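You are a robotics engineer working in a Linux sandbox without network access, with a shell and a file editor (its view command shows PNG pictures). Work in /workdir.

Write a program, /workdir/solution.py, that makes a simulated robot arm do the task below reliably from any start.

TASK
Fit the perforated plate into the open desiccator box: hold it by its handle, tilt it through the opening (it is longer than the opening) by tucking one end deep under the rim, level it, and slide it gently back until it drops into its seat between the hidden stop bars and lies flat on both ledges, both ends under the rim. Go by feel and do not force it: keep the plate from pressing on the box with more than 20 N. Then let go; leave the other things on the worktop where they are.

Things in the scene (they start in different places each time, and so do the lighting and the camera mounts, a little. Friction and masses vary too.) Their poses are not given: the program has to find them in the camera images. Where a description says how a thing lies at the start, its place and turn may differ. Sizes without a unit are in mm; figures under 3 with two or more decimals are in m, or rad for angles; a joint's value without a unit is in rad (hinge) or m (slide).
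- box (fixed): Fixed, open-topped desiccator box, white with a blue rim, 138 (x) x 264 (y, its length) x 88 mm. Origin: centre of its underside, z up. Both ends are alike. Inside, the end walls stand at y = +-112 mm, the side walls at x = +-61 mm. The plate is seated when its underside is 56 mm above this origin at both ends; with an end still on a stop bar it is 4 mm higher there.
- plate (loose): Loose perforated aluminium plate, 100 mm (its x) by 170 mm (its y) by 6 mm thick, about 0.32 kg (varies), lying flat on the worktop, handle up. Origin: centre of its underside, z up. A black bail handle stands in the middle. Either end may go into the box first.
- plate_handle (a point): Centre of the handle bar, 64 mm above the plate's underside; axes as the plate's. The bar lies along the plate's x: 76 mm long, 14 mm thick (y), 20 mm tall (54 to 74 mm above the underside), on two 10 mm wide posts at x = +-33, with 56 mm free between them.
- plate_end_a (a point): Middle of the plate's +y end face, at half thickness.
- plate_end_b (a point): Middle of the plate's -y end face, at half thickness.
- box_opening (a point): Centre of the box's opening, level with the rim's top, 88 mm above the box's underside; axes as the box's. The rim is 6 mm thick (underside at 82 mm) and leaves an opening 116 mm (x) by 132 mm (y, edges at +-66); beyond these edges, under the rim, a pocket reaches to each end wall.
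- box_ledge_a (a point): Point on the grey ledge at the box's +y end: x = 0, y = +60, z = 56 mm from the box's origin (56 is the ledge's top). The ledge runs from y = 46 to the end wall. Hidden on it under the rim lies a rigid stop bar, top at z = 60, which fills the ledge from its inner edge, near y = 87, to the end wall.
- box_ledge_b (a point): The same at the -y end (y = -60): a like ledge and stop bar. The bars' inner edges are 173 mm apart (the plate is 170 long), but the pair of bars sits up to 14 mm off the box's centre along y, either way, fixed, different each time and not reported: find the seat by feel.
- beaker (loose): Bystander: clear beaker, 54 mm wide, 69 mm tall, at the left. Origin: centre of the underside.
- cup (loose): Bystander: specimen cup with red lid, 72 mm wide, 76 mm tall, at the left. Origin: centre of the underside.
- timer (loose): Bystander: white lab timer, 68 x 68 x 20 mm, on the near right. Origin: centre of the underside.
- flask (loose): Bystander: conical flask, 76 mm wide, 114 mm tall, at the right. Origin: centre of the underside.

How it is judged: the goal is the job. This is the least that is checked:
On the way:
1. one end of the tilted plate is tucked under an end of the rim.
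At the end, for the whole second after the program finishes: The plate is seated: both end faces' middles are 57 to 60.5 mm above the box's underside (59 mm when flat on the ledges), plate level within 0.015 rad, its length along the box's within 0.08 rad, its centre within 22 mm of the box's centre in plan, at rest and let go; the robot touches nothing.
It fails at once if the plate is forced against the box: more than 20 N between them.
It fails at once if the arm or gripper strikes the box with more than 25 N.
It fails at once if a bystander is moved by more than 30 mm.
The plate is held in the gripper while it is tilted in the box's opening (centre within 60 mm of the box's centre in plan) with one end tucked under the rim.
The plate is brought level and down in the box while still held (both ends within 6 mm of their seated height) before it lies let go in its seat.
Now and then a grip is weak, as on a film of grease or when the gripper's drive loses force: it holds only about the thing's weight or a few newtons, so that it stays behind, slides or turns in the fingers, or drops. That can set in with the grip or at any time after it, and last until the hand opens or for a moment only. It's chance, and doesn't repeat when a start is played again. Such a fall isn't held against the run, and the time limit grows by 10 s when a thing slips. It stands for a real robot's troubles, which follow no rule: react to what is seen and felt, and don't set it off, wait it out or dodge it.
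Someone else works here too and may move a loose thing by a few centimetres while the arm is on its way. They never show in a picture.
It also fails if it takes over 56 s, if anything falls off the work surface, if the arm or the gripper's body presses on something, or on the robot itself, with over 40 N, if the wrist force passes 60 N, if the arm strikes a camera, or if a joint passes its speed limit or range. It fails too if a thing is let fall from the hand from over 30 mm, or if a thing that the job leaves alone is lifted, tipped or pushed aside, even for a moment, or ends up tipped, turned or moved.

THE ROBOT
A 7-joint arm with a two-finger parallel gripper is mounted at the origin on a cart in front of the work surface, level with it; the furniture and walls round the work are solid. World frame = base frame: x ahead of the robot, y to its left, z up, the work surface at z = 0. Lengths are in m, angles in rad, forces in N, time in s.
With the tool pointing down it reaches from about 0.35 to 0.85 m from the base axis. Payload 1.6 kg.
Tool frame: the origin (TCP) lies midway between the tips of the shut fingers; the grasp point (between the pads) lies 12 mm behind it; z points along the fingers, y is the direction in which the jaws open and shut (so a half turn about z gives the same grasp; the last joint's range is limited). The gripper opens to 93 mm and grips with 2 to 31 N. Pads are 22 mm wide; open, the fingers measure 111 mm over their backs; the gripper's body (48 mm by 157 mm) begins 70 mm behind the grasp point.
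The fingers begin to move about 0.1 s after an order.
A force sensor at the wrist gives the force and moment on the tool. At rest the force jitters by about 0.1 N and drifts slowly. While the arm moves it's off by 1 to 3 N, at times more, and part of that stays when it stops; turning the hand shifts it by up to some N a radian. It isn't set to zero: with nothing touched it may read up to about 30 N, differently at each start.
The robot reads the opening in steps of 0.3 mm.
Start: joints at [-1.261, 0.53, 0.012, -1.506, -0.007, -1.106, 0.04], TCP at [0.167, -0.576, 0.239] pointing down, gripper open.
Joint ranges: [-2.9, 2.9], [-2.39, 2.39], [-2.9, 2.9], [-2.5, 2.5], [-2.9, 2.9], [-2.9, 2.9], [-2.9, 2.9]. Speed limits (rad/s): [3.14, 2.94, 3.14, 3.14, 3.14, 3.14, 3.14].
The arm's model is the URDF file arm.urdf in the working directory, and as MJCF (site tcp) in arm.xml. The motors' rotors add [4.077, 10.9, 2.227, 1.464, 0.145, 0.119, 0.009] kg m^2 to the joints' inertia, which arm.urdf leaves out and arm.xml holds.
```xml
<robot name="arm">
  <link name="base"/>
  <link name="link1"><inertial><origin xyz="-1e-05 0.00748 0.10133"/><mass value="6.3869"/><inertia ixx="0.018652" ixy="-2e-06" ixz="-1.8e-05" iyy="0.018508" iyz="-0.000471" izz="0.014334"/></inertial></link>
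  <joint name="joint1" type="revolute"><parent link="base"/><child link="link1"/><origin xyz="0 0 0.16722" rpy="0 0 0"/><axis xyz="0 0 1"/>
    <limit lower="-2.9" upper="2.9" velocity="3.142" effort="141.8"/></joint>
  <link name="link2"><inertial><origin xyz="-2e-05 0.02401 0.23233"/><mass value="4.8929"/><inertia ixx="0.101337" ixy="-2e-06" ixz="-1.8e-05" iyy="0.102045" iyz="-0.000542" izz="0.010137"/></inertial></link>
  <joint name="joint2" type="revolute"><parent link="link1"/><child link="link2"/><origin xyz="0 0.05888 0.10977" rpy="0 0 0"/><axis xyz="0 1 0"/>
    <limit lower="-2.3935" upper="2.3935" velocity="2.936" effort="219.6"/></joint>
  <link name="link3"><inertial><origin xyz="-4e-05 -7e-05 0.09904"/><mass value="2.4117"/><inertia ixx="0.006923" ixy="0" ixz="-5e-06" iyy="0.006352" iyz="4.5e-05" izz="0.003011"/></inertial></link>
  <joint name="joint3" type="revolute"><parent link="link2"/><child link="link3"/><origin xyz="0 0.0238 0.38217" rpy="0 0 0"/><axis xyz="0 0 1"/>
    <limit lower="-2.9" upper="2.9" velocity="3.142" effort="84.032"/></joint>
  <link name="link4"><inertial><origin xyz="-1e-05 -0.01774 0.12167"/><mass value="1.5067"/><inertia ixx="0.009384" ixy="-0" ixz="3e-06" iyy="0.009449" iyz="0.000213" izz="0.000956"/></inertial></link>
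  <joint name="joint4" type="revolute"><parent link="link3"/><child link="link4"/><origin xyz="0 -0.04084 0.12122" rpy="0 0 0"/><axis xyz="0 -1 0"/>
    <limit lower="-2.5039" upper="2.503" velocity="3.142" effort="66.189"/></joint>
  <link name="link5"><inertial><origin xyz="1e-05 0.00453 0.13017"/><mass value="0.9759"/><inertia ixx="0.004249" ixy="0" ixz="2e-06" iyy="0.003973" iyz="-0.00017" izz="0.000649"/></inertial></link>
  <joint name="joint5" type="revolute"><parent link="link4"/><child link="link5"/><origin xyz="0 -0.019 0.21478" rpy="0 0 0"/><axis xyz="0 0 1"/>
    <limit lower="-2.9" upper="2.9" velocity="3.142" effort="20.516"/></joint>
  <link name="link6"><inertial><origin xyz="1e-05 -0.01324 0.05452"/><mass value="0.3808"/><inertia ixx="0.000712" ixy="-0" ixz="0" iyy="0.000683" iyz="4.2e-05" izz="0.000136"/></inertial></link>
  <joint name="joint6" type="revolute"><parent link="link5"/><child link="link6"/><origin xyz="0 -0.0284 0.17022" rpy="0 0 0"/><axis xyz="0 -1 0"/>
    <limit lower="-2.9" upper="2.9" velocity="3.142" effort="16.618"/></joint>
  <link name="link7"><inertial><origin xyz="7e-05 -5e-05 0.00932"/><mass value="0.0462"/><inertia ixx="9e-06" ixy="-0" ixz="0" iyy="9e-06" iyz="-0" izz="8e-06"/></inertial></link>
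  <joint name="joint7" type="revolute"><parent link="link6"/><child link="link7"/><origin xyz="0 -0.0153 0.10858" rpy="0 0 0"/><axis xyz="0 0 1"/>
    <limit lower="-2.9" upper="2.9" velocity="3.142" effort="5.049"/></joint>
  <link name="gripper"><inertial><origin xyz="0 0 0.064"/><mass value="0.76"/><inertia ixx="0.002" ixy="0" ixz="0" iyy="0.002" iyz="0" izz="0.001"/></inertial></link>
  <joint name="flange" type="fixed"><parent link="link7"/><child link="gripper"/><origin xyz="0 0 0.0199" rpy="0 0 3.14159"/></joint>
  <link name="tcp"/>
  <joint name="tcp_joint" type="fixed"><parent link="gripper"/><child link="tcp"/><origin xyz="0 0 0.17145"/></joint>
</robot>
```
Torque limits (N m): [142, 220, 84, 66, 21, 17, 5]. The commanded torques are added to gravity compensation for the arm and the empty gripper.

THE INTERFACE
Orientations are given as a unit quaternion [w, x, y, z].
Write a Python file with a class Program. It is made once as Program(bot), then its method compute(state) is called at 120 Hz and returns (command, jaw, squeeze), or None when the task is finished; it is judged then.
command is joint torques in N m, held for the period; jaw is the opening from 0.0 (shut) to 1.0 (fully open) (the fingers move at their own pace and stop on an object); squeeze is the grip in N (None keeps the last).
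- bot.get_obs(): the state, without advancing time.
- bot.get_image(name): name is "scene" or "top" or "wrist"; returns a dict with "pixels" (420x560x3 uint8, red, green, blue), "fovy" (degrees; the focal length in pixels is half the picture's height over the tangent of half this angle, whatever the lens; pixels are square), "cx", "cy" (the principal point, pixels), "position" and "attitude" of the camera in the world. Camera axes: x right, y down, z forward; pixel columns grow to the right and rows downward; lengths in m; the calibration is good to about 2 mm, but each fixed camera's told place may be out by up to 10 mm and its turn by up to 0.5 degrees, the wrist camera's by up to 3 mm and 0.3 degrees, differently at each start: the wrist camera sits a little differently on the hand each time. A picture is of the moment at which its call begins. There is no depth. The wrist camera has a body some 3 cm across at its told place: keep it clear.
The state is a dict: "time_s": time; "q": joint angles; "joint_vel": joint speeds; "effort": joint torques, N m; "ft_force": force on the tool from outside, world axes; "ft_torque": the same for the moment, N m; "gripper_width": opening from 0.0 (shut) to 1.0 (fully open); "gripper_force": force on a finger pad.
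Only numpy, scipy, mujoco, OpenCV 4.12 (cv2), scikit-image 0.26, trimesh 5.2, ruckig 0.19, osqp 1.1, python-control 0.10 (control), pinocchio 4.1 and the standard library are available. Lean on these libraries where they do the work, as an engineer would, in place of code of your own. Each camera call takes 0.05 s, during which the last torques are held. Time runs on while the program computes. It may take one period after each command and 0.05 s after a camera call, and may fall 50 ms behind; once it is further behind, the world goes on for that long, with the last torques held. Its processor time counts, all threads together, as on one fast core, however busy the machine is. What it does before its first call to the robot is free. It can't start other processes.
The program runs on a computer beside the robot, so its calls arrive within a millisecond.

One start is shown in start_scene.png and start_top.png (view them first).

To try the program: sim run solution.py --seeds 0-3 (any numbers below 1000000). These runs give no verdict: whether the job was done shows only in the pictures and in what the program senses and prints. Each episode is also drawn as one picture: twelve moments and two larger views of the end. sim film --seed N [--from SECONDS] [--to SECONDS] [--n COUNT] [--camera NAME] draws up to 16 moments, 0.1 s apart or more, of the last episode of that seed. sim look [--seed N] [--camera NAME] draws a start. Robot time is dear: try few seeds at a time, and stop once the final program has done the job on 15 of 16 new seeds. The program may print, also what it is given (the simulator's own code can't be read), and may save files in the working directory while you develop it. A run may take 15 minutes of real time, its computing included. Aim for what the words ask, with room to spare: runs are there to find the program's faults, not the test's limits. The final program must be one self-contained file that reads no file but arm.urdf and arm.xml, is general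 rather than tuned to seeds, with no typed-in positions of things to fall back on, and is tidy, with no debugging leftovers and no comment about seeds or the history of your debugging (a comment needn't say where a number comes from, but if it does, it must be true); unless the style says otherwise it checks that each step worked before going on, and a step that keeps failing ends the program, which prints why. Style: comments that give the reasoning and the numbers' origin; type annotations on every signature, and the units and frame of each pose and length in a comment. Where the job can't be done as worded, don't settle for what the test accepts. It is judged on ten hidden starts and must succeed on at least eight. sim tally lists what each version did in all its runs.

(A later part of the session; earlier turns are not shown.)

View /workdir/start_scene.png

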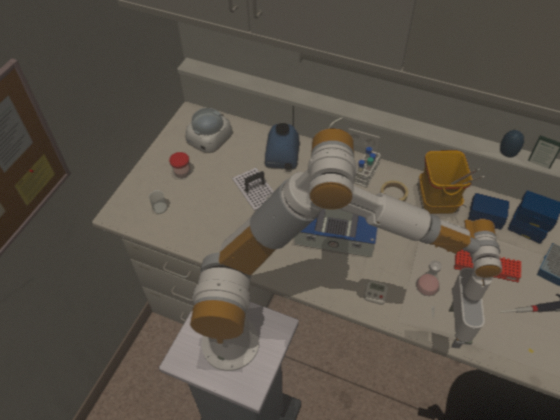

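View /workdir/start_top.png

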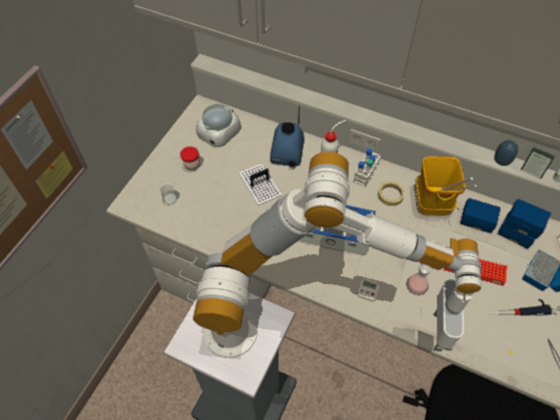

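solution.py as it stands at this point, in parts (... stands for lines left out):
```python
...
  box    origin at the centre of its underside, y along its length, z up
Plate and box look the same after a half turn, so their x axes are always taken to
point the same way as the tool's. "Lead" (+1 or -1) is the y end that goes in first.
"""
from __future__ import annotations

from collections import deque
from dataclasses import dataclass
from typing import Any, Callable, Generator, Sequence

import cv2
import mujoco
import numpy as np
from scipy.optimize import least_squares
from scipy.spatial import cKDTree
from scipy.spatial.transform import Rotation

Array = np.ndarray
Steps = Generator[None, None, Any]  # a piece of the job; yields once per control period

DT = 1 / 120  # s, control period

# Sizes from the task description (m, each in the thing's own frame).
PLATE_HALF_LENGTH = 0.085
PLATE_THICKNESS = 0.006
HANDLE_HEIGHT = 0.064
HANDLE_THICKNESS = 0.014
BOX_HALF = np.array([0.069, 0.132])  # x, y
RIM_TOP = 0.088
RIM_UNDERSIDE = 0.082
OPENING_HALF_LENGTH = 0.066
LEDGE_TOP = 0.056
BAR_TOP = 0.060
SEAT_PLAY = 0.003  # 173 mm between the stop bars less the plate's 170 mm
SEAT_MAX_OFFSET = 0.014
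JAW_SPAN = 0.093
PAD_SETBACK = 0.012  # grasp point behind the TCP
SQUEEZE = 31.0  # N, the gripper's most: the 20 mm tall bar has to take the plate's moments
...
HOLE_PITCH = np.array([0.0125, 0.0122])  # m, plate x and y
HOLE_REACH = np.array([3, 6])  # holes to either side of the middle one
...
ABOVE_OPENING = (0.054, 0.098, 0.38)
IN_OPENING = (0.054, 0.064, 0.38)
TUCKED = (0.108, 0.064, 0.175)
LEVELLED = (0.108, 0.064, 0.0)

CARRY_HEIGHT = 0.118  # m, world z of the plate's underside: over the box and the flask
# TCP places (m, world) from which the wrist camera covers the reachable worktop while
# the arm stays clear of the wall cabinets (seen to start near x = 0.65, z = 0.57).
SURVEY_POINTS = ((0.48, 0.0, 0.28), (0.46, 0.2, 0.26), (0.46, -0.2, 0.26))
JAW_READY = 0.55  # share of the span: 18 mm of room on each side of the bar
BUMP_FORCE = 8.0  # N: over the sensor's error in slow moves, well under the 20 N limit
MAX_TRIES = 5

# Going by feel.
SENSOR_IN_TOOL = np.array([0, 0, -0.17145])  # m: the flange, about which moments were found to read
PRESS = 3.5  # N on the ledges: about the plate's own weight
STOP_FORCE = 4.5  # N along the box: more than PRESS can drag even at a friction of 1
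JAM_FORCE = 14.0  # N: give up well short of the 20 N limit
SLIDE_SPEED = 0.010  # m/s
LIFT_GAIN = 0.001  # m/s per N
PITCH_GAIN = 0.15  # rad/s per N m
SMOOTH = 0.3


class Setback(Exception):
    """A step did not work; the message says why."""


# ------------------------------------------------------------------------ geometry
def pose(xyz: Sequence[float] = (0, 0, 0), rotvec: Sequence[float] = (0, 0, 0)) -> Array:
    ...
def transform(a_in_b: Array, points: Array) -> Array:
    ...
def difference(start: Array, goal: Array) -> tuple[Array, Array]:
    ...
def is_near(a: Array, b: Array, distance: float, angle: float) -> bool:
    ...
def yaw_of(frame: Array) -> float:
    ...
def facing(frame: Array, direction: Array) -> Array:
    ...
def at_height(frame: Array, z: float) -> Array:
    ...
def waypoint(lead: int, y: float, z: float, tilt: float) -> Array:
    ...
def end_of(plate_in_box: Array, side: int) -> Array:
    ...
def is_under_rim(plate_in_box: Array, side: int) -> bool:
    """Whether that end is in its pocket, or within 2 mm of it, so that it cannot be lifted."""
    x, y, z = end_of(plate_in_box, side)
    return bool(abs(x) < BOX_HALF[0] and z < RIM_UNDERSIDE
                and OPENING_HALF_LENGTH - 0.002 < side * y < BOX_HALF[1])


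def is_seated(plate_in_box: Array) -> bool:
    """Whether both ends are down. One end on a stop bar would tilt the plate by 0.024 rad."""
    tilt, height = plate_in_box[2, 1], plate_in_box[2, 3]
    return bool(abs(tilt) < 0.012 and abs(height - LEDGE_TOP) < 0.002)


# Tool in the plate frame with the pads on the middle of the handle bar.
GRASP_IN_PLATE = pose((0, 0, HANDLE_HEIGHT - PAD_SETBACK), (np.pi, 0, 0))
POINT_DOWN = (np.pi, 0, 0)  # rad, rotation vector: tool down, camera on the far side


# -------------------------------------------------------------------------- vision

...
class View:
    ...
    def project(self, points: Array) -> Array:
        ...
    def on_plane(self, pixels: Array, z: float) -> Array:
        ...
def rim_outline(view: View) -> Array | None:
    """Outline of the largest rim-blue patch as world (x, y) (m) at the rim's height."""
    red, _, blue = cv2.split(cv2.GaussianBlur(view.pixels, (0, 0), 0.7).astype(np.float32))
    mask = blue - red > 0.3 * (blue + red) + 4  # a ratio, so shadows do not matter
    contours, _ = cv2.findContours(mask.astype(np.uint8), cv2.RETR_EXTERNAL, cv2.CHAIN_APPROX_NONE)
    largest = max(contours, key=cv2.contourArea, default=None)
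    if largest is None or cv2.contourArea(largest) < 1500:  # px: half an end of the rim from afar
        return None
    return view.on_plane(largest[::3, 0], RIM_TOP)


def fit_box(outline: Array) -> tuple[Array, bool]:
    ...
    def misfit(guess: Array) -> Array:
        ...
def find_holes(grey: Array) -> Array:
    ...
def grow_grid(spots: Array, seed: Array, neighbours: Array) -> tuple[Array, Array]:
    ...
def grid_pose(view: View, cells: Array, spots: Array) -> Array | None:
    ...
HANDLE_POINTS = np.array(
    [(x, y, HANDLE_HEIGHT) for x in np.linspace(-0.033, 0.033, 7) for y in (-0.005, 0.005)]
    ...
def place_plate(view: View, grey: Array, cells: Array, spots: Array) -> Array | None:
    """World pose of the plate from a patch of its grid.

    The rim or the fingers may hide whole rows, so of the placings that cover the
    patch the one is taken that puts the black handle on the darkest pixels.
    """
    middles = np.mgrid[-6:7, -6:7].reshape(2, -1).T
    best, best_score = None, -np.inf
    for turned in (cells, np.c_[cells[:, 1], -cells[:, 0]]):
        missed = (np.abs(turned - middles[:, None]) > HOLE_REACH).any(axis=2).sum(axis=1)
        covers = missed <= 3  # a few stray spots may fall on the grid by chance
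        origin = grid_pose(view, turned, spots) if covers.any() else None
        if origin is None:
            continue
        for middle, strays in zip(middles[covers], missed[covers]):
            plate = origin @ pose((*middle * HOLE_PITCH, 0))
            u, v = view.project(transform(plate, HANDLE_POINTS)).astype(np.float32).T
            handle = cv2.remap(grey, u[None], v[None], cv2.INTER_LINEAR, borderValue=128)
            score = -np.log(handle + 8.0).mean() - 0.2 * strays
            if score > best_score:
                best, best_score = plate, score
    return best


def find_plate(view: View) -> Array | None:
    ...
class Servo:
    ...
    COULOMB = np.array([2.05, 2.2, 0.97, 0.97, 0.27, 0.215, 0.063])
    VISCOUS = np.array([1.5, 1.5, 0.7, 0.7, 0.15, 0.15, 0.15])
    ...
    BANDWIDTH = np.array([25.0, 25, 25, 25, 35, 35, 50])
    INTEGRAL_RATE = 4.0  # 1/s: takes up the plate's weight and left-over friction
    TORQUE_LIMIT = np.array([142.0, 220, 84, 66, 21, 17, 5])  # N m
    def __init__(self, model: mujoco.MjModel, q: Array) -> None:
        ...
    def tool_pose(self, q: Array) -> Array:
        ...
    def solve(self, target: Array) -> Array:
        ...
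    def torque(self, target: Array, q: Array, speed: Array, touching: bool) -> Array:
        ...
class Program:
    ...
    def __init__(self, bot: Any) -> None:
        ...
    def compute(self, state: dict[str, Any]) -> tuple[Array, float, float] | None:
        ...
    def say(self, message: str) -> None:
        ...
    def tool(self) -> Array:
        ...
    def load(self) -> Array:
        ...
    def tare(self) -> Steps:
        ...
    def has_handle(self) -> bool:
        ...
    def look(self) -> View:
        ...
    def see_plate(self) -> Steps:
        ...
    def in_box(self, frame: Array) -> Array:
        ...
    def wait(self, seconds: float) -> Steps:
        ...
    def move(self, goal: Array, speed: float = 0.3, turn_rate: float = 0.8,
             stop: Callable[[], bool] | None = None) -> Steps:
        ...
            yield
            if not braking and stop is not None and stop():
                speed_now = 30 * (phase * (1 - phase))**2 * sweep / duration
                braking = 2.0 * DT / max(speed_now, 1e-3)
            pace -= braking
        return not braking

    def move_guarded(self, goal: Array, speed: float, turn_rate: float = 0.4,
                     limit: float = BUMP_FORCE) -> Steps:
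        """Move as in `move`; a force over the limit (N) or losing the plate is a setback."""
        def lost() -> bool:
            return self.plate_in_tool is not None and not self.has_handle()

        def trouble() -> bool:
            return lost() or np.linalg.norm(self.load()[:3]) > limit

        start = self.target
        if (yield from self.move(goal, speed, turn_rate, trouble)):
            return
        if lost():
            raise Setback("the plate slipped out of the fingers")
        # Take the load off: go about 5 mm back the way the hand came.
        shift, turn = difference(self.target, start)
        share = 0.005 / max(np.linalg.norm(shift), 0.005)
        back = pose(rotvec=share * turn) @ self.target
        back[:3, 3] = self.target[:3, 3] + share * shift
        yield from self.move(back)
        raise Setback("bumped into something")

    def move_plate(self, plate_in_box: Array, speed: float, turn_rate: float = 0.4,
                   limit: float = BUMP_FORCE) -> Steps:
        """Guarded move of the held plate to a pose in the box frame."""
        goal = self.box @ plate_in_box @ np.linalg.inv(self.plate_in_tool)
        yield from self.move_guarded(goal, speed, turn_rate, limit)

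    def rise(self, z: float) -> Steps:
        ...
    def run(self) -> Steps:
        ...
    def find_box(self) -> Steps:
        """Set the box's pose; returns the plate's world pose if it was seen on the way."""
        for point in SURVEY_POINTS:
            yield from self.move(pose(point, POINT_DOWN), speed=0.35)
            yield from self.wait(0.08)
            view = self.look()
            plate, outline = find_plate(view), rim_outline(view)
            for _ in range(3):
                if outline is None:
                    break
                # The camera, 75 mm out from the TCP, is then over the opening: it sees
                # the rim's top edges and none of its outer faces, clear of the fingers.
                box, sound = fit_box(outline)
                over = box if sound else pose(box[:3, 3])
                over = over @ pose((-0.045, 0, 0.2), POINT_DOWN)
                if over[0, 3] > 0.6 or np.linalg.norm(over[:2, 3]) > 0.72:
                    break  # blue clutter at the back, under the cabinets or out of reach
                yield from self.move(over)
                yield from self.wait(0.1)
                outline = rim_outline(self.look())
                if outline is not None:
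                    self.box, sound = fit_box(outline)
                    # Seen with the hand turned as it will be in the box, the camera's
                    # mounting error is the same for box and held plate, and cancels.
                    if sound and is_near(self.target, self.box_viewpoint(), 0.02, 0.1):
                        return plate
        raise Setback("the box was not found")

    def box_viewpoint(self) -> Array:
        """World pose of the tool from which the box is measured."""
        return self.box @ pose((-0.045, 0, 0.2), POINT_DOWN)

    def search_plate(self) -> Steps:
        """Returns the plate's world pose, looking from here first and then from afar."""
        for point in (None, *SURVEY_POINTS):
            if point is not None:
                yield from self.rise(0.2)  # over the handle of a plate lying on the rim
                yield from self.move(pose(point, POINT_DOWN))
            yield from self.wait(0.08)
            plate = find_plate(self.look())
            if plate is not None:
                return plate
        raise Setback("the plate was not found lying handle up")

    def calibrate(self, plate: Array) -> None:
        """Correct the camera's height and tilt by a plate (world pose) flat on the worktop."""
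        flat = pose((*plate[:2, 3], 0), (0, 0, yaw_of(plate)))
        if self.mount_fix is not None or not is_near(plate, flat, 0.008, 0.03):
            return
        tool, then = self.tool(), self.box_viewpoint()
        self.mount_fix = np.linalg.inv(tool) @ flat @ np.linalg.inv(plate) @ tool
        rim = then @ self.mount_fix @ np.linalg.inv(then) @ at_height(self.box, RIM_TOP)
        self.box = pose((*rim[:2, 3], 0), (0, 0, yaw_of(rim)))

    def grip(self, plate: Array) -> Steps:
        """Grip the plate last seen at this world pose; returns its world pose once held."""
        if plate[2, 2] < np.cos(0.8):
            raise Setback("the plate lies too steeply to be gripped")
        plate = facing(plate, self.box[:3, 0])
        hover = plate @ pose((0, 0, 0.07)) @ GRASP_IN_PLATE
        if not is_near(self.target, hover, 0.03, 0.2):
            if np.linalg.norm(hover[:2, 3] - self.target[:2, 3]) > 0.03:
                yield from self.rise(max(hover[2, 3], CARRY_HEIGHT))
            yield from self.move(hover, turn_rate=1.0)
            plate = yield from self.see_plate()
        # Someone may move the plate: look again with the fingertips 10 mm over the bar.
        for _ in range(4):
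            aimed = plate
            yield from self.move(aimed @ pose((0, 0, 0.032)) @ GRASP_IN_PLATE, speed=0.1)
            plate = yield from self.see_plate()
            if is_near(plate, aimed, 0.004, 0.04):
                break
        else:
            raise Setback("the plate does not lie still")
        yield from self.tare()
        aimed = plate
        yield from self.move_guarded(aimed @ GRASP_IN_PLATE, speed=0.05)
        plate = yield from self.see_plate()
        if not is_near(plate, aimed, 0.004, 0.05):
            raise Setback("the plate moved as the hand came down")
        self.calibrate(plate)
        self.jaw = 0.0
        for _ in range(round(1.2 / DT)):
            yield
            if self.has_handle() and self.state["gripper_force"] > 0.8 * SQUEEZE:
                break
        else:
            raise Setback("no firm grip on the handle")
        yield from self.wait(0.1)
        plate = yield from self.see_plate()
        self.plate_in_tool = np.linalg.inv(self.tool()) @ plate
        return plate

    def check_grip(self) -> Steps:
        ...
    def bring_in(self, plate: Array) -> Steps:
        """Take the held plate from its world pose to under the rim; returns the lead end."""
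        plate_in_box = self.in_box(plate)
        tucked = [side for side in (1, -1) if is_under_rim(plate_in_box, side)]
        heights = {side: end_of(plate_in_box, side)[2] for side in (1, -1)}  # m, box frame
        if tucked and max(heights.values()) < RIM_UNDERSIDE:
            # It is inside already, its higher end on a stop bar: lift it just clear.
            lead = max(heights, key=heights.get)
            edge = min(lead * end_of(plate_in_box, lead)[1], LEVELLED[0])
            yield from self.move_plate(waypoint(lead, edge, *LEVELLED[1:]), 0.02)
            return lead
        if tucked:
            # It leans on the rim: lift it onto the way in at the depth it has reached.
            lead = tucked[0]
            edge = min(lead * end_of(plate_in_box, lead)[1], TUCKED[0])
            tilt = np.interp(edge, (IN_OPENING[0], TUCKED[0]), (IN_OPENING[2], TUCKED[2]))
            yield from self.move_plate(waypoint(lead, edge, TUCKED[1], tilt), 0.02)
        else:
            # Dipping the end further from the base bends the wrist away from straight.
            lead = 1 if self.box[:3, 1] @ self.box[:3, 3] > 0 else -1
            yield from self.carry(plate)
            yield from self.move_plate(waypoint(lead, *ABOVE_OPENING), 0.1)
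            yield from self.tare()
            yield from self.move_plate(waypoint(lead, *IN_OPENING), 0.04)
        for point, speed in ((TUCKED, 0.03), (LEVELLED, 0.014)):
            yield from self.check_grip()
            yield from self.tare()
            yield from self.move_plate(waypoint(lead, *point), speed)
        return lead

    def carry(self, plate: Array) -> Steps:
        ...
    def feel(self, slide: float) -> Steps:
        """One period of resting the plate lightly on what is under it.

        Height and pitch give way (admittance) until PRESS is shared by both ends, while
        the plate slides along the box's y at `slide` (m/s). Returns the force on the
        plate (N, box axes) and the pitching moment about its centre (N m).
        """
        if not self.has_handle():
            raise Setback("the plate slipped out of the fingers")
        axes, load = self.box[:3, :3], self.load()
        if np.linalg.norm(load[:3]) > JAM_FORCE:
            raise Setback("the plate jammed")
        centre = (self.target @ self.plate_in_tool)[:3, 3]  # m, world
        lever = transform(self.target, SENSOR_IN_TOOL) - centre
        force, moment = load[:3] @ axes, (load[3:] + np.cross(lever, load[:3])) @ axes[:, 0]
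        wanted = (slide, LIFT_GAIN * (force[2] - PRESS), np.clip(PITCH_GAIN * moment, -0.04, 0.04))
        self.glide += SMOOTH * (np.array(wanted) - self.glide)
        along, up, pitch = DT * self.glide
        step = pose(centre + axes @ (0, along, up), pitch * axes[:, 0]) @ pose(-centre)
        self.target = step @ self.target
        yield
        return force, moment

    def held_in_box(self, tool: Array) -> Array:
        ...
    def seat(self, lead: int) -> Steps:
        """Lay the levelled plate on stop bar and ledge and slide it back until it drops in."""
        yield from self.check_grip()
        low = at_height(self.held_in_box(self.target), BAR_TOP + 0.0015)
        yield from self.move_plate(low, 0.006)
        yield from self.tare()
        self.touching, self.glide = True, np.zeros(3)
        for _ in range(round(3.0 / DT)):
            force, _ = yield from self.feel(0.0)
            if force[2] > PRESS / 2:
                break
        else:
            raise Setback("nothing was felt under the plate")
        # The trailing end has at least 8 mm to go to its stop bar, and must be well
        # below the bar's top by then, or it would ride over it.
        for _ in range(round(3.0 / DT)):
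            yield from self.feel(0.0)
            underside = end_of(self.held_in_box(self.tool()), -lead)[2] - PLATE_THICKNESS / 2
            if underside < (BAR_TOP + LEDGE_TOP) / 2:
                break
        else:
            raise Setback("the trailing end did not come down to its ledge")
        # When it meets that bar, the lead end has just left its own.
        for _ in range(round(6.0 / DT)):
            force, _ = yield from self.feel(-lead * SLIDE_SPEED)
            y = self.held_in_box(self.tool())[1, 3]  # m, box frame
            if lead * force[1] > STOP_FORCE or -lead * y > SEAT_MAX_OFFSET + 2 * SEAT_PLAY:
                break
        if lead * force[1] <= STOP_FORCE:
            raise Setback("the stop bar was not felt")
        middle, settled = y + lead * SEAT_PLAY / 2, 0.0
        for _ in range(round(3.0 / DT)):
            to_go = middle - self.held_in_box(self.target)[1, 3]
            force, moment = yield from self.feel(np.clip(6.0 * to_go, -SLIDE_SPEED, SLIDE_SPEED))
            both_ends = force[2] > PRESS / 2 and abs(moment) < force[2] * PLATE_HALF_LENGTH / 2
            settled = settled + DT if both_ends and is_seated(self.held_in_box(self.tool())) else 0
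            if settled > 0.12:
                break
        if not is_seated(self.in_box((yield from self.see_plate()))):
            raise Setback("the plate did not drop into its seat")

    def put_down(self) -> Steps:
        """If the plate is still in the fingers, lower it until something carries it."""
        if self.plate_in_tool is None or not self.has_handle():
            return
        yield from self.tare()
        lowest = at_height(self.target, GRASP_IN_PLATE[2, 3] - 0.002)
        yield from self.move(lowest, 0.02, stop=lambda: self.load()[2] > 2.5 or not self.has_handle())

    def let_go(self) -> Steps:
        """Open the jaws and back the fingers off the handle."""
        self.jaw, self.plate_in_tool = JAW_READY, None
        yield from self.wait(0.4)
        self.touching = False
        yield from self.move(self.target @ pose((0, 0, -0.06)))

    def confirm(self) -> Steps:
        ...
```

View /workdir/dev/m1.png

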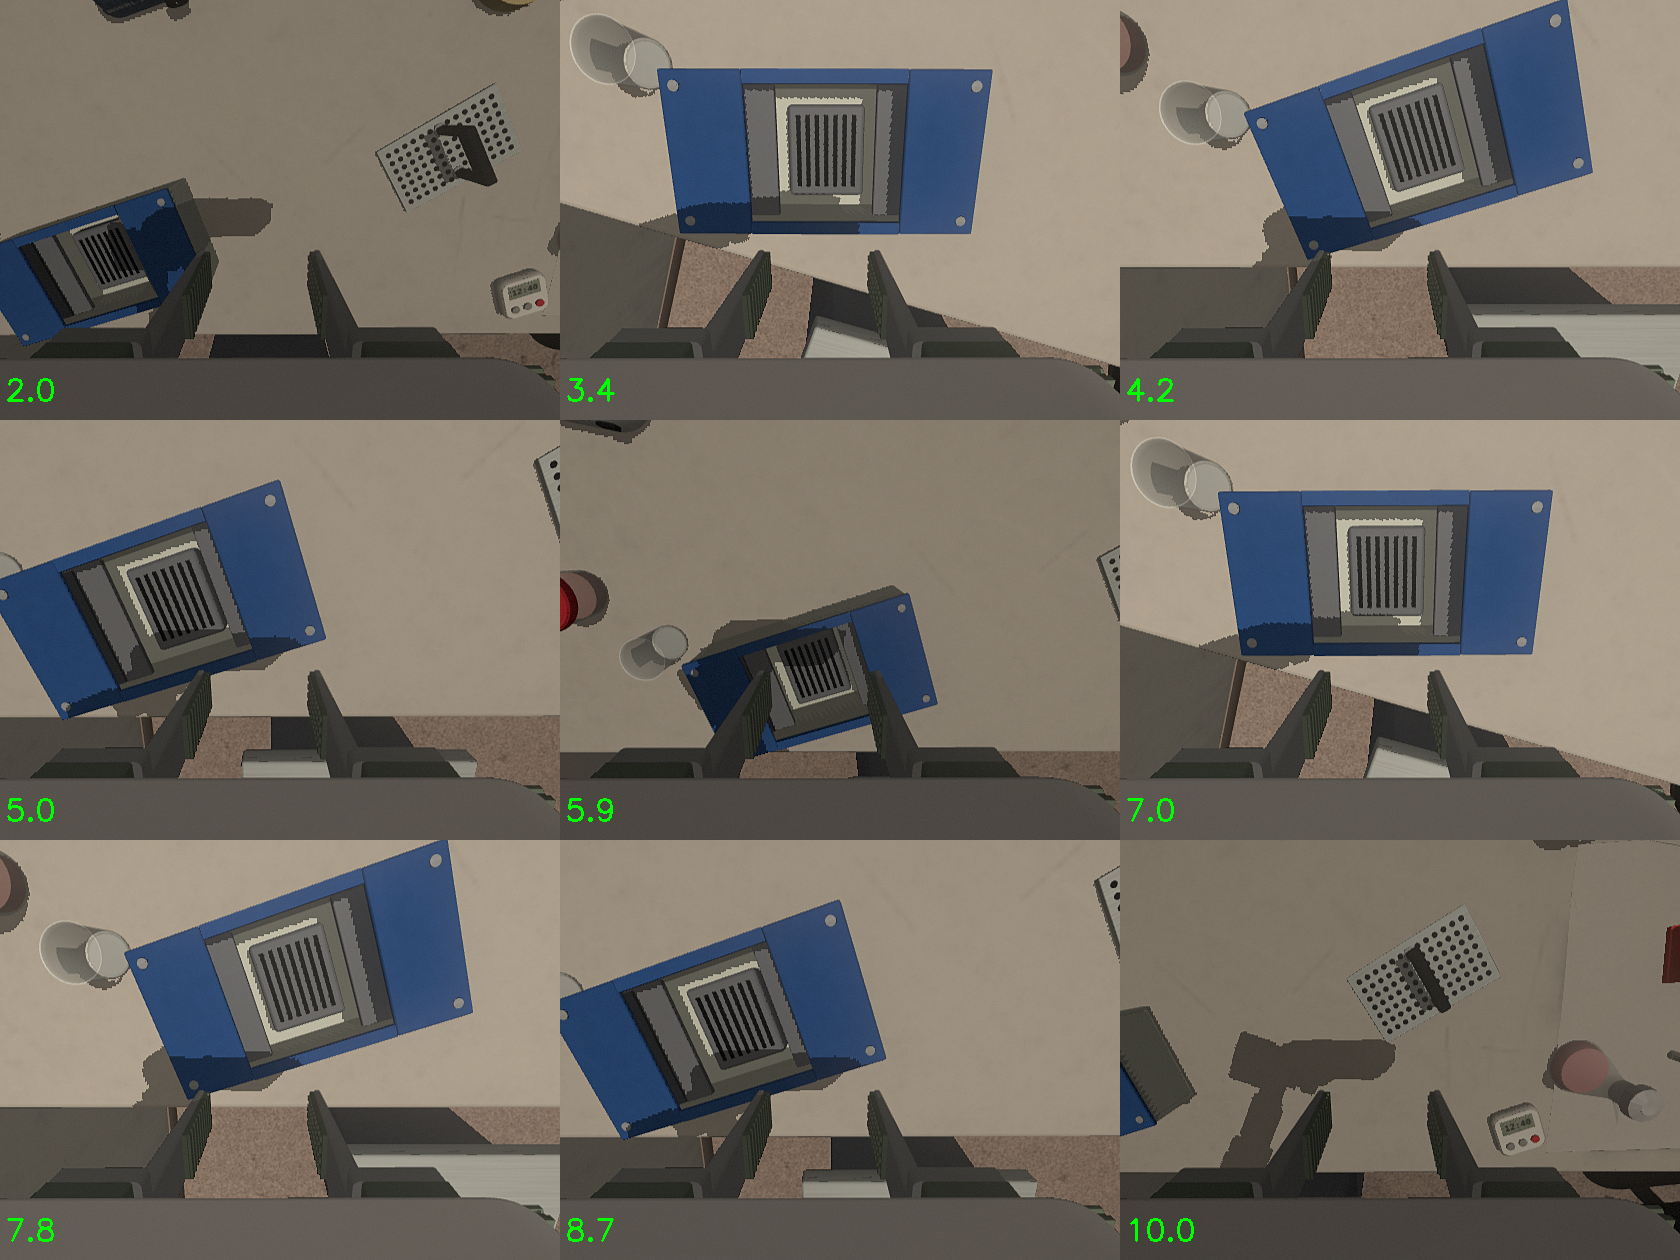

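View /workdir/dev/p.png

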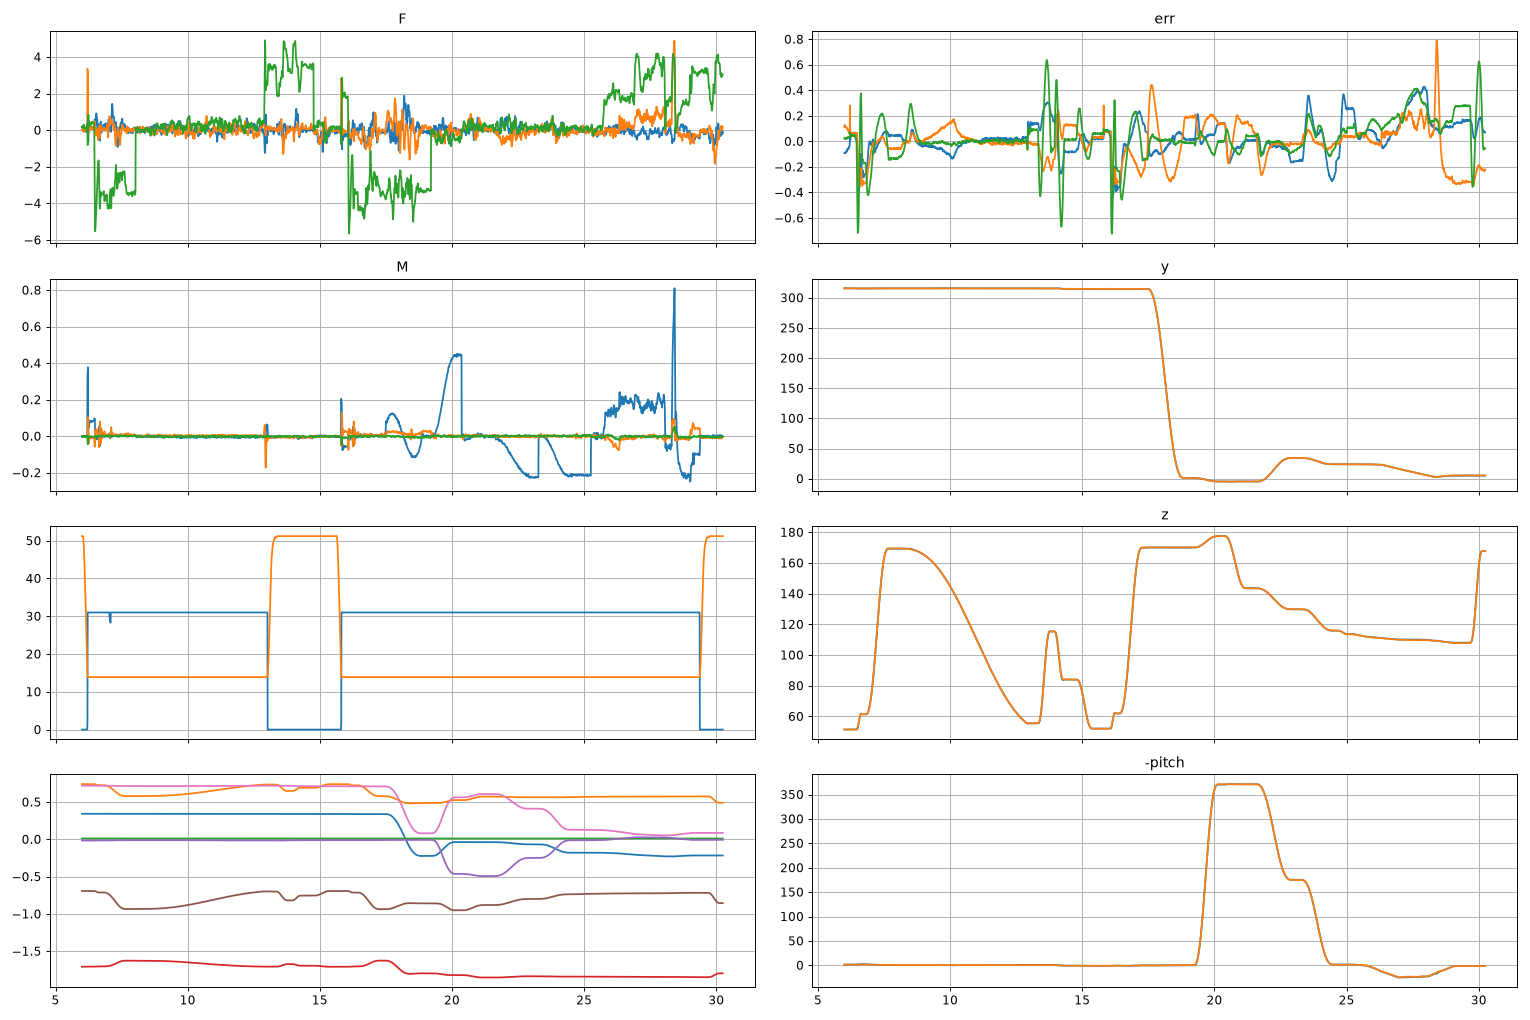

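```bash
cd /workdir; cat > dev/col.py <<'E'
import pickle,glob,numpy as np,cv2,matplotlib;matplotlib.use('Agg');import matplotlib.pyplot as plt
F=sorted(glob.glob('dev/logs/*'));f,a=plt.subplots(3,4,figsize=(20,11));a=iter(a.ravel())
for fn in F:
    L,V,b=pickle.load(open(fn,'rb'))
    for v in V[:2]:
        r,g,b=cv2.split(cv2.GaussianBlur(v[1],(0,0),.7).astype(float));x=next(a);im=x.imshow((b-r-4)/(b+r+1),vmin=-.2,vmax=.6,cmap='nipy_spectral')
plt.colorbar(im,ax=next(a));plt.tight_layout();plt.savefig('dev/p.png',dpi=80)
E
python dev/col.py
```

View /workdir/dev/p.png

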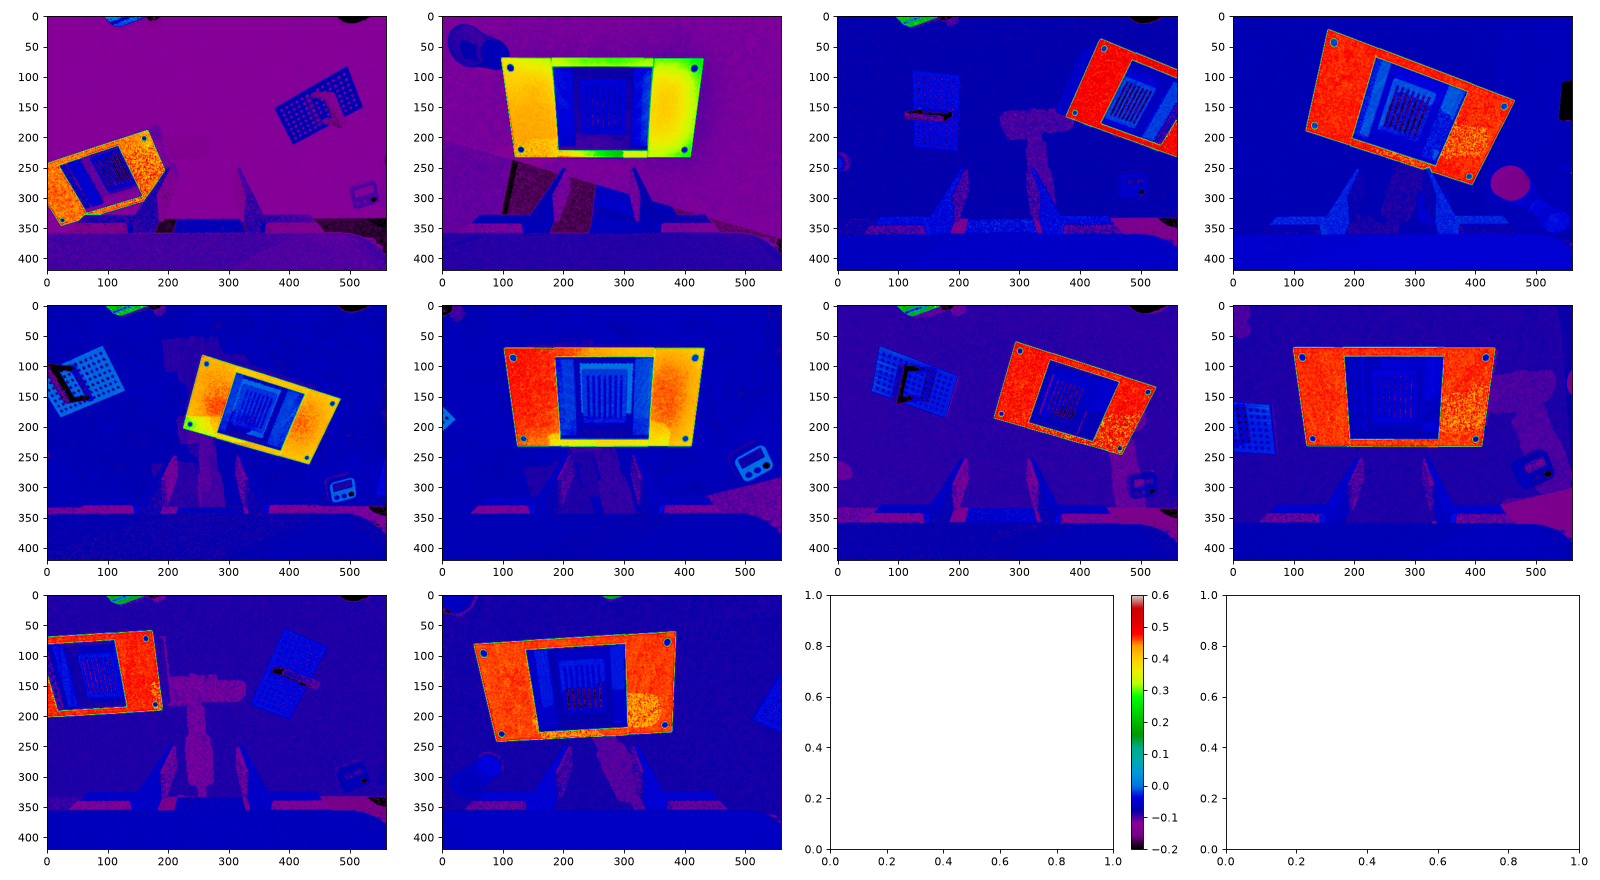

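```bash
cd /workdir; python - <<'E'
s=open('solution.py').read()
def rep(a,b):
    global s
    assert s.count(a)==1,a
    s=s.replace(a,b)
def between(a,b,new):
    global s
    i=s.index(a);j=s.index(b,i);s=s[:i]+new+s[j:]
rep('''    mask = blue - red > 0.3 * (blue + red) + 4  # a ratio, so shadows do not matter
''','''    # A ratio ignores shadows, and its median is the light's tint. Over that median the
    # rim was measured at 0.35 or more even in glare, and grey things at about 0.1 at most.
    blueness = (blue - red - 4) / (blue + red + 1)
    mask = blueness > np.median(blueness) + 0.22
''')
rep('''OPENING_HALF_LENGTH = 0.066
''','''OPENING_HALF = np.array([0.058, 0.066])  # x, y
LEDGE_EDGE = 0.046
''')
rep("OPENING_HALF_LENGTH - 0.002","OPENING_HALF[1] - 0.002")
rep("PLATE_HALF_LENGTH = 0.085\n","PLATE_HALF_WIDTH = 0.05\nPLATE_HALF_LENGTH = 0.085\n")
rep('''def is_seated(''','''def underside_of(plate_in_box: Array) -> Array:
    """Points all over the plate's underside (m, box frame)."""
    x, y = np.meshgrid(np.linspace(-1, 1, 21), np.linspace(-1, 1, 69))
    points = np.c_[PLATE_HALF_WIDTH * x.ravel(), PLATE_HALF_LENGTH * y.ravel(), np.zeros(x.size)]
    return transform(plate_in_box, points)


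def free_drop(plate_in_box: Array) -> float:
    """How far (m) the plate can surely go down before it meets worktop, rim or stop bar."""
    points = underside_of(plate_in_box)
    plan, z = np.abs(points[:, :2]), points[:, 2]
    outside = (plan > BOX_HALF).any(axis=1)
    over_rim = (plan > OPENING_HALF).any(axis=1) & (z > RIM_UNDERSIDE)
    ground = np.select([outside, over_rim, plan[:, 1] > LEDGE_EDGE], [0, RIM_TOP, BAR_TOP], LEDGE_TOP)
    return max(0.0, float((z - ground).min()))


def is_seated(''')
rep("    ground = np.select([outside, over_rim, plan[:, 1] > LEDGE_EDGE], [0, RIM_TOP, BAR_TOP], LEDGE_TOP)","    ground = np.select([outside, over_rim], [0.0, RIM_TOP], BAR_TOP)")
rep("LEDGE_EDGE = 0.046\n","")
between("BUMP_FORCE = 8.0","MAX_TRIES",'''# Forces (N) at which a move counts as having bumped into something.
BUMP_IN_BOX = 4.0  # slow moves after a tare, where the sensor strays by about 1 N
BUMP_LIFTING = 9.0  # the plate's 3 N come onto the hand on the way
BUMP_CARRYING = 18.0  # turning the hand shifts the reading by several N as well
''')
rep('''    def move_guarded(self, goal: Array, speed: float, turn_rate: float = 0.4,
                     limit: float = BUMP_FORCE) -> Steps:''','''    def move_guarded(self, goal: Array, speed: float, limit: float, turn_rate: float = 0.4) -> Steps:''')
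rep('''speed: float, turn_rate: float = 0.4,
                   limit: float = BUMP_FORCE) -> Steps:''','''speed: float, limit: float,
                   turn_rate: float = 0.4) -> Steps:''')
rep("move_guarded(goal, speed, turn_rate, limit)","move_guarded(goal, speed, limit, turn_rate)")
rep("GRASP_IN_PLATE, speed=0.05)","GRASP_IN_PLATE, 0.05, BUMP_LIFTING)")
rep("*LEVELLED[1:]), 0.02)","*LEVELLED[1:]), 0.01, BUMP_LIFTING, 0.1)")
rep("TUCKED[1], tilt), 0.02)","TUCKED[1], tilt), 0.015, BUMP_LIFTING, 0.15)")
between("            yield from self.move_plate(waypoint(lead, *ABOVE","    def feel",'''            way = [(ABOVE_OPENING, 0.1), (IN_OPENING, 0.025)] + way
        for point, speed in way:
            yield from self.check_grip()
            yield from self.tare()
            yield from self.move_plate(waypoint(lead, *point), speed, BUMP_IN_BOX, 0.3)
        return lead

    def carry(self, plate_in_box: Array) -> Steps:
        """Lift the held plate from where it lies and bring it, level, over the opening."""
        # The grip is first checked 10 mm up, where a failing one does no harm.
        full_lift = max(CARRY_HEIGHT - underside_of(plate_in_box)[:, 2].min(), 0.01)
        for lift, speed in ((0.01, 0.03), (full_lift, 0.12)):
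            yield from self.move_plate(pose((0, 0, lift)) @ plate_in_box, speed, BUMP_LIFTING)
            yield from self.check_grip()
        yield from self.move_plate(pose((0, 0, CARRY_HEIGHT)), 0.22, BUMP_CARRYING, 0.8)

''')
rep("self.carry(plate)","self.carry(plate_in_box)")
rep('''        if tucked:
''','''        way = [(TUCKED, 0.02), (LEVELLED, 0.012)]  # waypoints with their speeds (m/s)
        if tucked:
''')
rep("move_plate(low, 0.006)","move_plate(low, 0.006, BUMP_IN_BOX)")
between('''        yield from self.tare()
        lowest''',"    def let_go",'''
        def unloaded() -> bool:
            return self.load()[2] > 2.5 or not self.has_handle()  # N: most of its weight

        with suppress(Setback):  # unseen, the plate is taken to be where it last was
            plate = yield from self.see_plate()
            self.plate_in_tool = np.linalg.inv(self.tool()) @ plate
        if self.touching:
            return
        # Briskly to 3 mm short of what is below, then slowly until it is felt.
        drop = max(free_drop(self.held_in_box(self.tool())) - 0.003, 0.0)
        near = pose((0, 0, -drop)) @ self.target
        yield from self.tare()
        yield from self.move(near, 0.07, stop=unloaded)
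        yield from self.wait(0.05)
        if not unloaded():
            yield from self.move(pose((0, 0, -0.008)) @ near, 0.006, stop=unloaded)

''')
rep("from dataclasses","from contextlib import suppress\nfrom dataclasses")
between("                # The camera, 75 mm out","                if over[0, 3]",'''                box, sound = fit_box(outline)
                # The visible part of a box may be wider than long: don't turn far for that.
                trusted = sound or abs(yaw_of(box)) < np.pi / 4
                over = (box if trusted else pose(box[:3, 3])) @ VIEWPOINT_IN_BOX
''')
between("    def box_viewpoint","    def search_plate","")
s=s.replace("self.box_viewpoint()","self.box @ VIEWPOINT_IN_BOX")
between("# Tool in the plate frame","\n\n# ---",'''POINT_DOWN = (np.pi, 0, 0)  # rad, rotation vector: tool down, camera on the +x side
# Tool in the plate frame with the pads on the middle of the handle bar.
GRASP_IN_PLATE = pose((0, 0, HANDLE_HEIGHT - PAD_SETBACK), POINT_DOWN)
# Tool in the box frame for measuring the box. The camera, 75 mm out from the TCP, is then
# over the opening: it sees the rim's top edges, none of its outer faces, and past the fingers.
VIEWPOINT_IN_BOX = pose((-0.045, 0, 0.2), POINT_DOWN)
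''')
rep("SMOOTH = 0.3\n","SMOOTHING = 0.3  # share of a change of speed taken per period, against sensor jitter\n")
rep("SMOOTH * (","SMOOTHING * (")
open('solution.py','w').write(s)
E
sed -i 's/^VERBOSE=1/VERBOSE=0/' dev/tail.py; cat solution.py dev/tail.py > dev/t.py; sim run dev/t.py --seeds 1,5,6,7,8,9,10,11 | grep -v drawn
```

```text
seed 1: ran (27.63 s, 0.1 s of it while the program computed)
  peaks (forces smoothed over 0.04 s; joint_speed as a share of its limit): {'wrist_N': 4.24, 'joint_speed': 0.49}
  printed:
     26.2 s: seated: ends 58.9 and 58.9 mm up, centre (0.0, -13.6) mm, turned 0.001 rad
    dev/logs/123029.pkl box [0.3744 0.2178] 0.3149837697382055
seed 5: ran (24.0 s, 0.12 s of it while the program computed)
  peaks (forces smoothed over 0.04 s; joint_speed as a share of its limit): {'wrist_N': 3.83, 'joint_speed': 0.48}
  printed:
     22.6 s: seated: ends 58.9 and 59.1 mm up, centre (-0.2, 13.8) mm, turned 0.001 rad
    dev/logs/154821.pkl box [0.4424 0.1056] -0.15098907765825106
seed 6: ran (24.27 s, 0.08 s of it while the program computed)
  peaks (forces smoothed over 0.04 s; joint_speed as a share of its limit): {'wrist_N': 4.51, 'joint_speed': 0.64}
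  printed:
     22.9 s: seated: ends 59.1 and 58.8 mm up, centre (-0.3, -10.8) mm, turned -0.003 rad
    dev/logs/177385.pkl box [ 0.5016 -0.2071] -0.0851541514825667
seed 7: ran (27.2 s, 0.14 s of it while the program computed)
  peaks (forces smoothed over 0.04 s; joint_speed as a share of its limit): {'wrist_N': 4.55, 'joint_speed': 0.55}
  printed:
     25.8 s: seated: ends 59.1 and 59.2 mm up, centre (-0.2, -1.4) mm, turned 0.002 rad
    dev/logs/123502.pkl box [0.406  0.2741] -0.1895350094048648
seed 8: ran (25.26 s, 0.15 s of it while the program computed)
  peaks (forces smoothed over 0.04 s; joint_speed as a share of its limit): {'wrist_N': 4.19, 'joint_speed': 0.77}; upsets: ['plate was moved 16 mm at 4.1 s']
  printed:
     23.8 s: seated: ends 59.1 and 59.0 mm up, centre (0.1, -0.4) mm, turned -0.000 rad
    dev/logs/7836.pkl box [ 0.4835 -0.2048] 0.20017449570079354
seed 9: ran (27.54 s, 0.11 s of it while the program computed)
  peaks (forces smoothed over 0.04 s; joint_speed as a share of its limit): {'wrist_N': 4.52, 'joint_speed': 0.48}; upsets: ['plate was moved 22 mm at 5.2 s']
  printed:
     26.1 s: seated: ends 59.0 and 59.2 mm up, centre (-0.0, -1.8) mm, turned 0.002 rad
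    dev/logs/51719.pkl box [0.4327 0.3411] 0.19546068858801968
seed 10: ran (28.66 s, 0.12 s of it while the program computed)
  peaks (forces smoothed over 0.04 s; joint_speed as a share of its limit): {'wrist_N': 4.33, 'joint_speed': 0.48}
  printed:
     27.2 s: seated: ends 58.8 and 59.2 mm up, centre (-0.1, 12.6) mm, turned -0.001 rad
    dev/logs/226255.pkl box [ 0.4884 -0.3111] -0.2445523149979666
seed 11: ran (25.93 s, 0.11 s of it while the program computed)
  peaks (forces smoothed over 0.04 s; joint_speed as a share of its limit): {'wrist_N': 4.29, 'joint_speed': 0.48}
  printed:
     24.5 s: seated: ends 59.0 and 58.5 mm up, centre (-0.0, 3.8) mm, turned -0.001 rad
    dev/logs/73345.pkl box [ 0.5729 -0.2178] -0.329455288368113
8 run
```

```bash
cd /workdir; sed -i 's/self.move(hover, turn_rate=1.0)/self.move(hover)/; s/BUMP_CARRYING, 0.8)/BUMP_CARRYING, 0.7)/' solution.py
cat > dev/marg.py <<'E'
import sys,pickle,glob,time;sys.path.insert(0,'.')
import numpy as np
src=open('solution.py').read().replace("            if score > best_score:","            SC.append(score)\n            if score > best_score:")
SC=[];exec(src)
for fn in sorted(glob.glob('dev/logs/*')):
    L,V,b=pickle.load(open(fn,'rb'));o=[];T=0
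    for v in V:
        SC.clear();t=time.time();p=find_plate(View(*v[1:]));T=max(T,time.time()-t);s=sorted(SC)
        o.append('  - ' if p is None else '  u ' if len(s)<2 else '%.2f'%(s[-1]-s[-2]))
    print(fn[9:].ljust(11),*o,'%.0fms'%(T*1e3))
E
python dev/marg.py
cat > dev/inj.py <<'E'

_Q=Program
class Program(_Q):
    PLAN={'123029':(3,.75),'154821':(3,1.15),'177385':(5,.1),'123502':(6,1.0),'7836':(7,.7),'51719':(4,.5)}
    k=0;t0=None
    def move_plate(s,*a):
        s.k+=1;n,dt=s.PLAN[s.fn[9:-4]]
        if s.k==n:s.t0=s.state['time_s']+dt
        yield from super().move_plate(*a)
    def grip(s,p):
        T=s.in_box(facing(p,s.box[:3,0]));s.say('grip at %s %s'%(T[:3,3]*1e3,Rotation.from_matrix(T[:3,:3]).as_rotvec()))
        return (yield from super().grip(p))
    def compute(s,st):
        r=super().compute(st)
        if r and s.t0 and 0<st['time_s']-s.t0<.2:return r[0],.22,r[2]
        return r
E
cat solution.py dev/tail.py dev/inj.py > dev/drop_test.py; sim run dev/drop_test.py --seeds 1,5,6,7,8,9
```

```text
123029.pkl    u    -    u    u    u    u    u    u    u    u    u  1.15 1.08 0.66 0.67 18ms
123502.pkl    u    -    -    u    u    u    u    u    u    u    u    u  1.15 1.11 0.86 0.98 16ms
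135312.pkl    u    -    -    u    u    u    u    u    u    u    u  1.14 1.06 1.05 1.04 1.20 15ms
154821.pkl    u    -    u    u    u    u    u    u    u    u    u  1.11 1.09 1.04 1.34 21ms
177385.pkl    u    -    u    u    u    u    u    u    u    u    u  1.08 1.02 1.03 1.27 15ms
226255.pkl    u    -    -    u    u    u    u    u    u    u    u    u  1.02 1.03 1.21 1.39 17ms
26428.pkl     u    -    u    u    u    u    u    u    u    u  0.87 0.88   u  1.14 16ms
47998.pkl     u  0.03   u    u    u    u    u    u    u    -    u    u    u    u    u    u    u  1.15 1.10 1.06 1.34 16ms
51719.pkl     u    -    -    u    u    u    u    u    u    u    u    u  0.70 0.68 0.94 0.60 13ms
7259.pkl      u    -    -    u    u    u    u    u    u    u    u  0.93 0.97 0.83 0.79 15ms
73345.pkl     u  0.00   u    u    u    u    u    u    u    u    u  1.09 1.04 1.17 1.32 16ms
7836.pkl      u  0.35   u    u    u    u    u    u    u    u    u  1.00 0.98 0.92 1.15 14ms
seed 1: ran (33.52 s, 0.13 s of it while the program computed)
  peaks (forces smoothed over 0.04 s; joint_speed as a share of its limit): {'wrist_N': 4.43, 'joint_speed': 0.49}
  printed:
      3.4 s: grip at [ -10.8048 -483.215    -0.1935] [ 0.0019 -0.0005  0.2282]
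     10.0 s: try 1: the plate slipped out of the fingers
     11.0 s: grip at [ -16.2256 -270.0398   -0.1717] [-0.0001  0.0012  0.162 ]
     32.1 s: seated: ends 58.9 and 59.0 mm up, centre (-0.0, -13.3) mm, turned 0.003 rad
    dev/logs/123029.pkl box [0.3744 0.2178] 0.3149837697382055
seed 5: ran (28.58 s, 0.13 s of it while the program computed)
  peaks (forces smoothed over 0.04 s; joint_speed as a share of its limit): {'wrist_N': 4.73, 'joint_speed': 0.48}
  printed:
      3.1 s: grip at [ 201.4056 -369.6033   -1.5183] [-0.0002 -0.001  -0.3915]
      9.9 s: try 1: the plate slipped out of the fingers
     10.9 s: grip at [ 28.2946 -51.5489  87.9491] [-0.0001 -0.0012  0.0108]
     27.1 s: seated: ends 59.1 and 58.9 mm up, centre (-0.2, 13.9) mm, turned 0.002 rad
    dev/logs/154821.pkl box [0.4424 0.1056] -0.15098907765825106
seed 6: ran (27.57 s, 0.12 s of it while the program computed)
  peaks (forces smoothed over 0.04 s; joint_speed as a share of its limit): {'wrist_N': 4.36, 'joint_speed': 0.64}
  printed:
      3.2 s: grip at [-30.2854 388.7674   2.4714] [ 0.0006  0.0019 -0.782 ]
     12.6 s: try 1: the plate slipped out of the fingers
     13.6 s: grip at [ 1.3608 18.1626 75.8421] [ 0.2413 -0.0007 -0.0022]
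     26.1 s: seated: ends 59.1 and 59.0 mm up, centre (0.1, -10.9) mm, turned -0.001 rad
    dev/logs/177385.pkl box [ 0.5016 -0.2071] -0.0851541514825667
seed 7: ran (31.93 s, 0.12 s of it while the program computed)
  peaks (forces smoothed over 0.04 s; joint_speed as a share of its limit): {'wrist_N': 4.53, 'joint_speed': 0.55}
  printed:
      3.9 s: grip at [ 204.4075 -464.302     0.4167] [-0.0006  0.0014  0.4535]
     16.7 s: try 1: bumped into something
     18.3 s: grip at [ 1.5095  3.2426 75.1237] [-0.1808  0.0026  0.0028]
     30.5 s: seated: ends 59.2 and 59.0 mm up, centre (-0.1, -1.6) mm, turned 0.001 rad
    dev/logs/123502.pkl box [0.406  0.2741] -0.1895350094048648
seed 8: ran (29.82 s, 0.12 s of it while the program computed)
  peaks (forces smoothed over 0.04 s; joint_speed as a share of its limit): {'wrist_N': 10.69, 'joint_speed': 0.71}; upsets: ['plate was moved 16 mm at 4.1 s']
  printed:
      3.2 s: grip at [ 68.6172 279.1356   0.1612] [-0.0015  0.0003 -1.3171]
     17.7 s: try 1: bumped into something
     19.3 s: grip at [ -0.1246 -26.8137  58.5567] [-0.0286 -0.0018  0.0004]
     28.4 s: seated: ends 59.1 and 58.9 mm up, centre (0.2, -0.2) mm, turned 0.000 rad
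    dev/logs/7836.pkl box [ 0.4835 -0.2048] 0.20017396439406512
seed 9: ran (38.23 s, 0.16 s of it while the program computed)
  peaks (forces smoothed over 0.04 s; joint_speed as a share of its limit): {'wrist_N': 4.53, 'joint_speed': 0.48}; upsets: ['plate was moved 22 mm at 5.2 s']
  printed:
      4.1 s: grip at [ -29.3402 -543.319     0.7454] [-0.0006 -0.0045  0.0635]
      8.6 s: try 1: the plate slid in the fingers
     10.7 s: grip at [ -50.0552 -551.4693    0.008 ] [ 0.     -0.0015  0.0638]
     15.2 s: try 2: the plate slipped out of the fingers
     16.3 s: grip at [ -34.1452 -459.2492    0.246 ] [ 0.0008 -0.0007  0.0147]
     36.8 s: seated: ends 59.1 and 59.1 mm up, centre (0.2, -2.0) mm, turned 0.001 rad
    dev/logs/51719.pkl box [0.4327 0.3411] 0.19546068858801968
seed 1 drawn, picture: /workdir/pics/film_21_1.png
seed 5 drawn, picture: /workdir/pics/film_21_5.png
seed 6 drawn, picture: /workdir/pics/film_21_6.png
seed 7 drawn, picture: /workdir/pics/film_21_7.png
seed 8 drawn, picture: /workdir/pics/film_21_8.png
seed 9 drawn, picture: /workdir/pics/film_21_9.png
6 run
```

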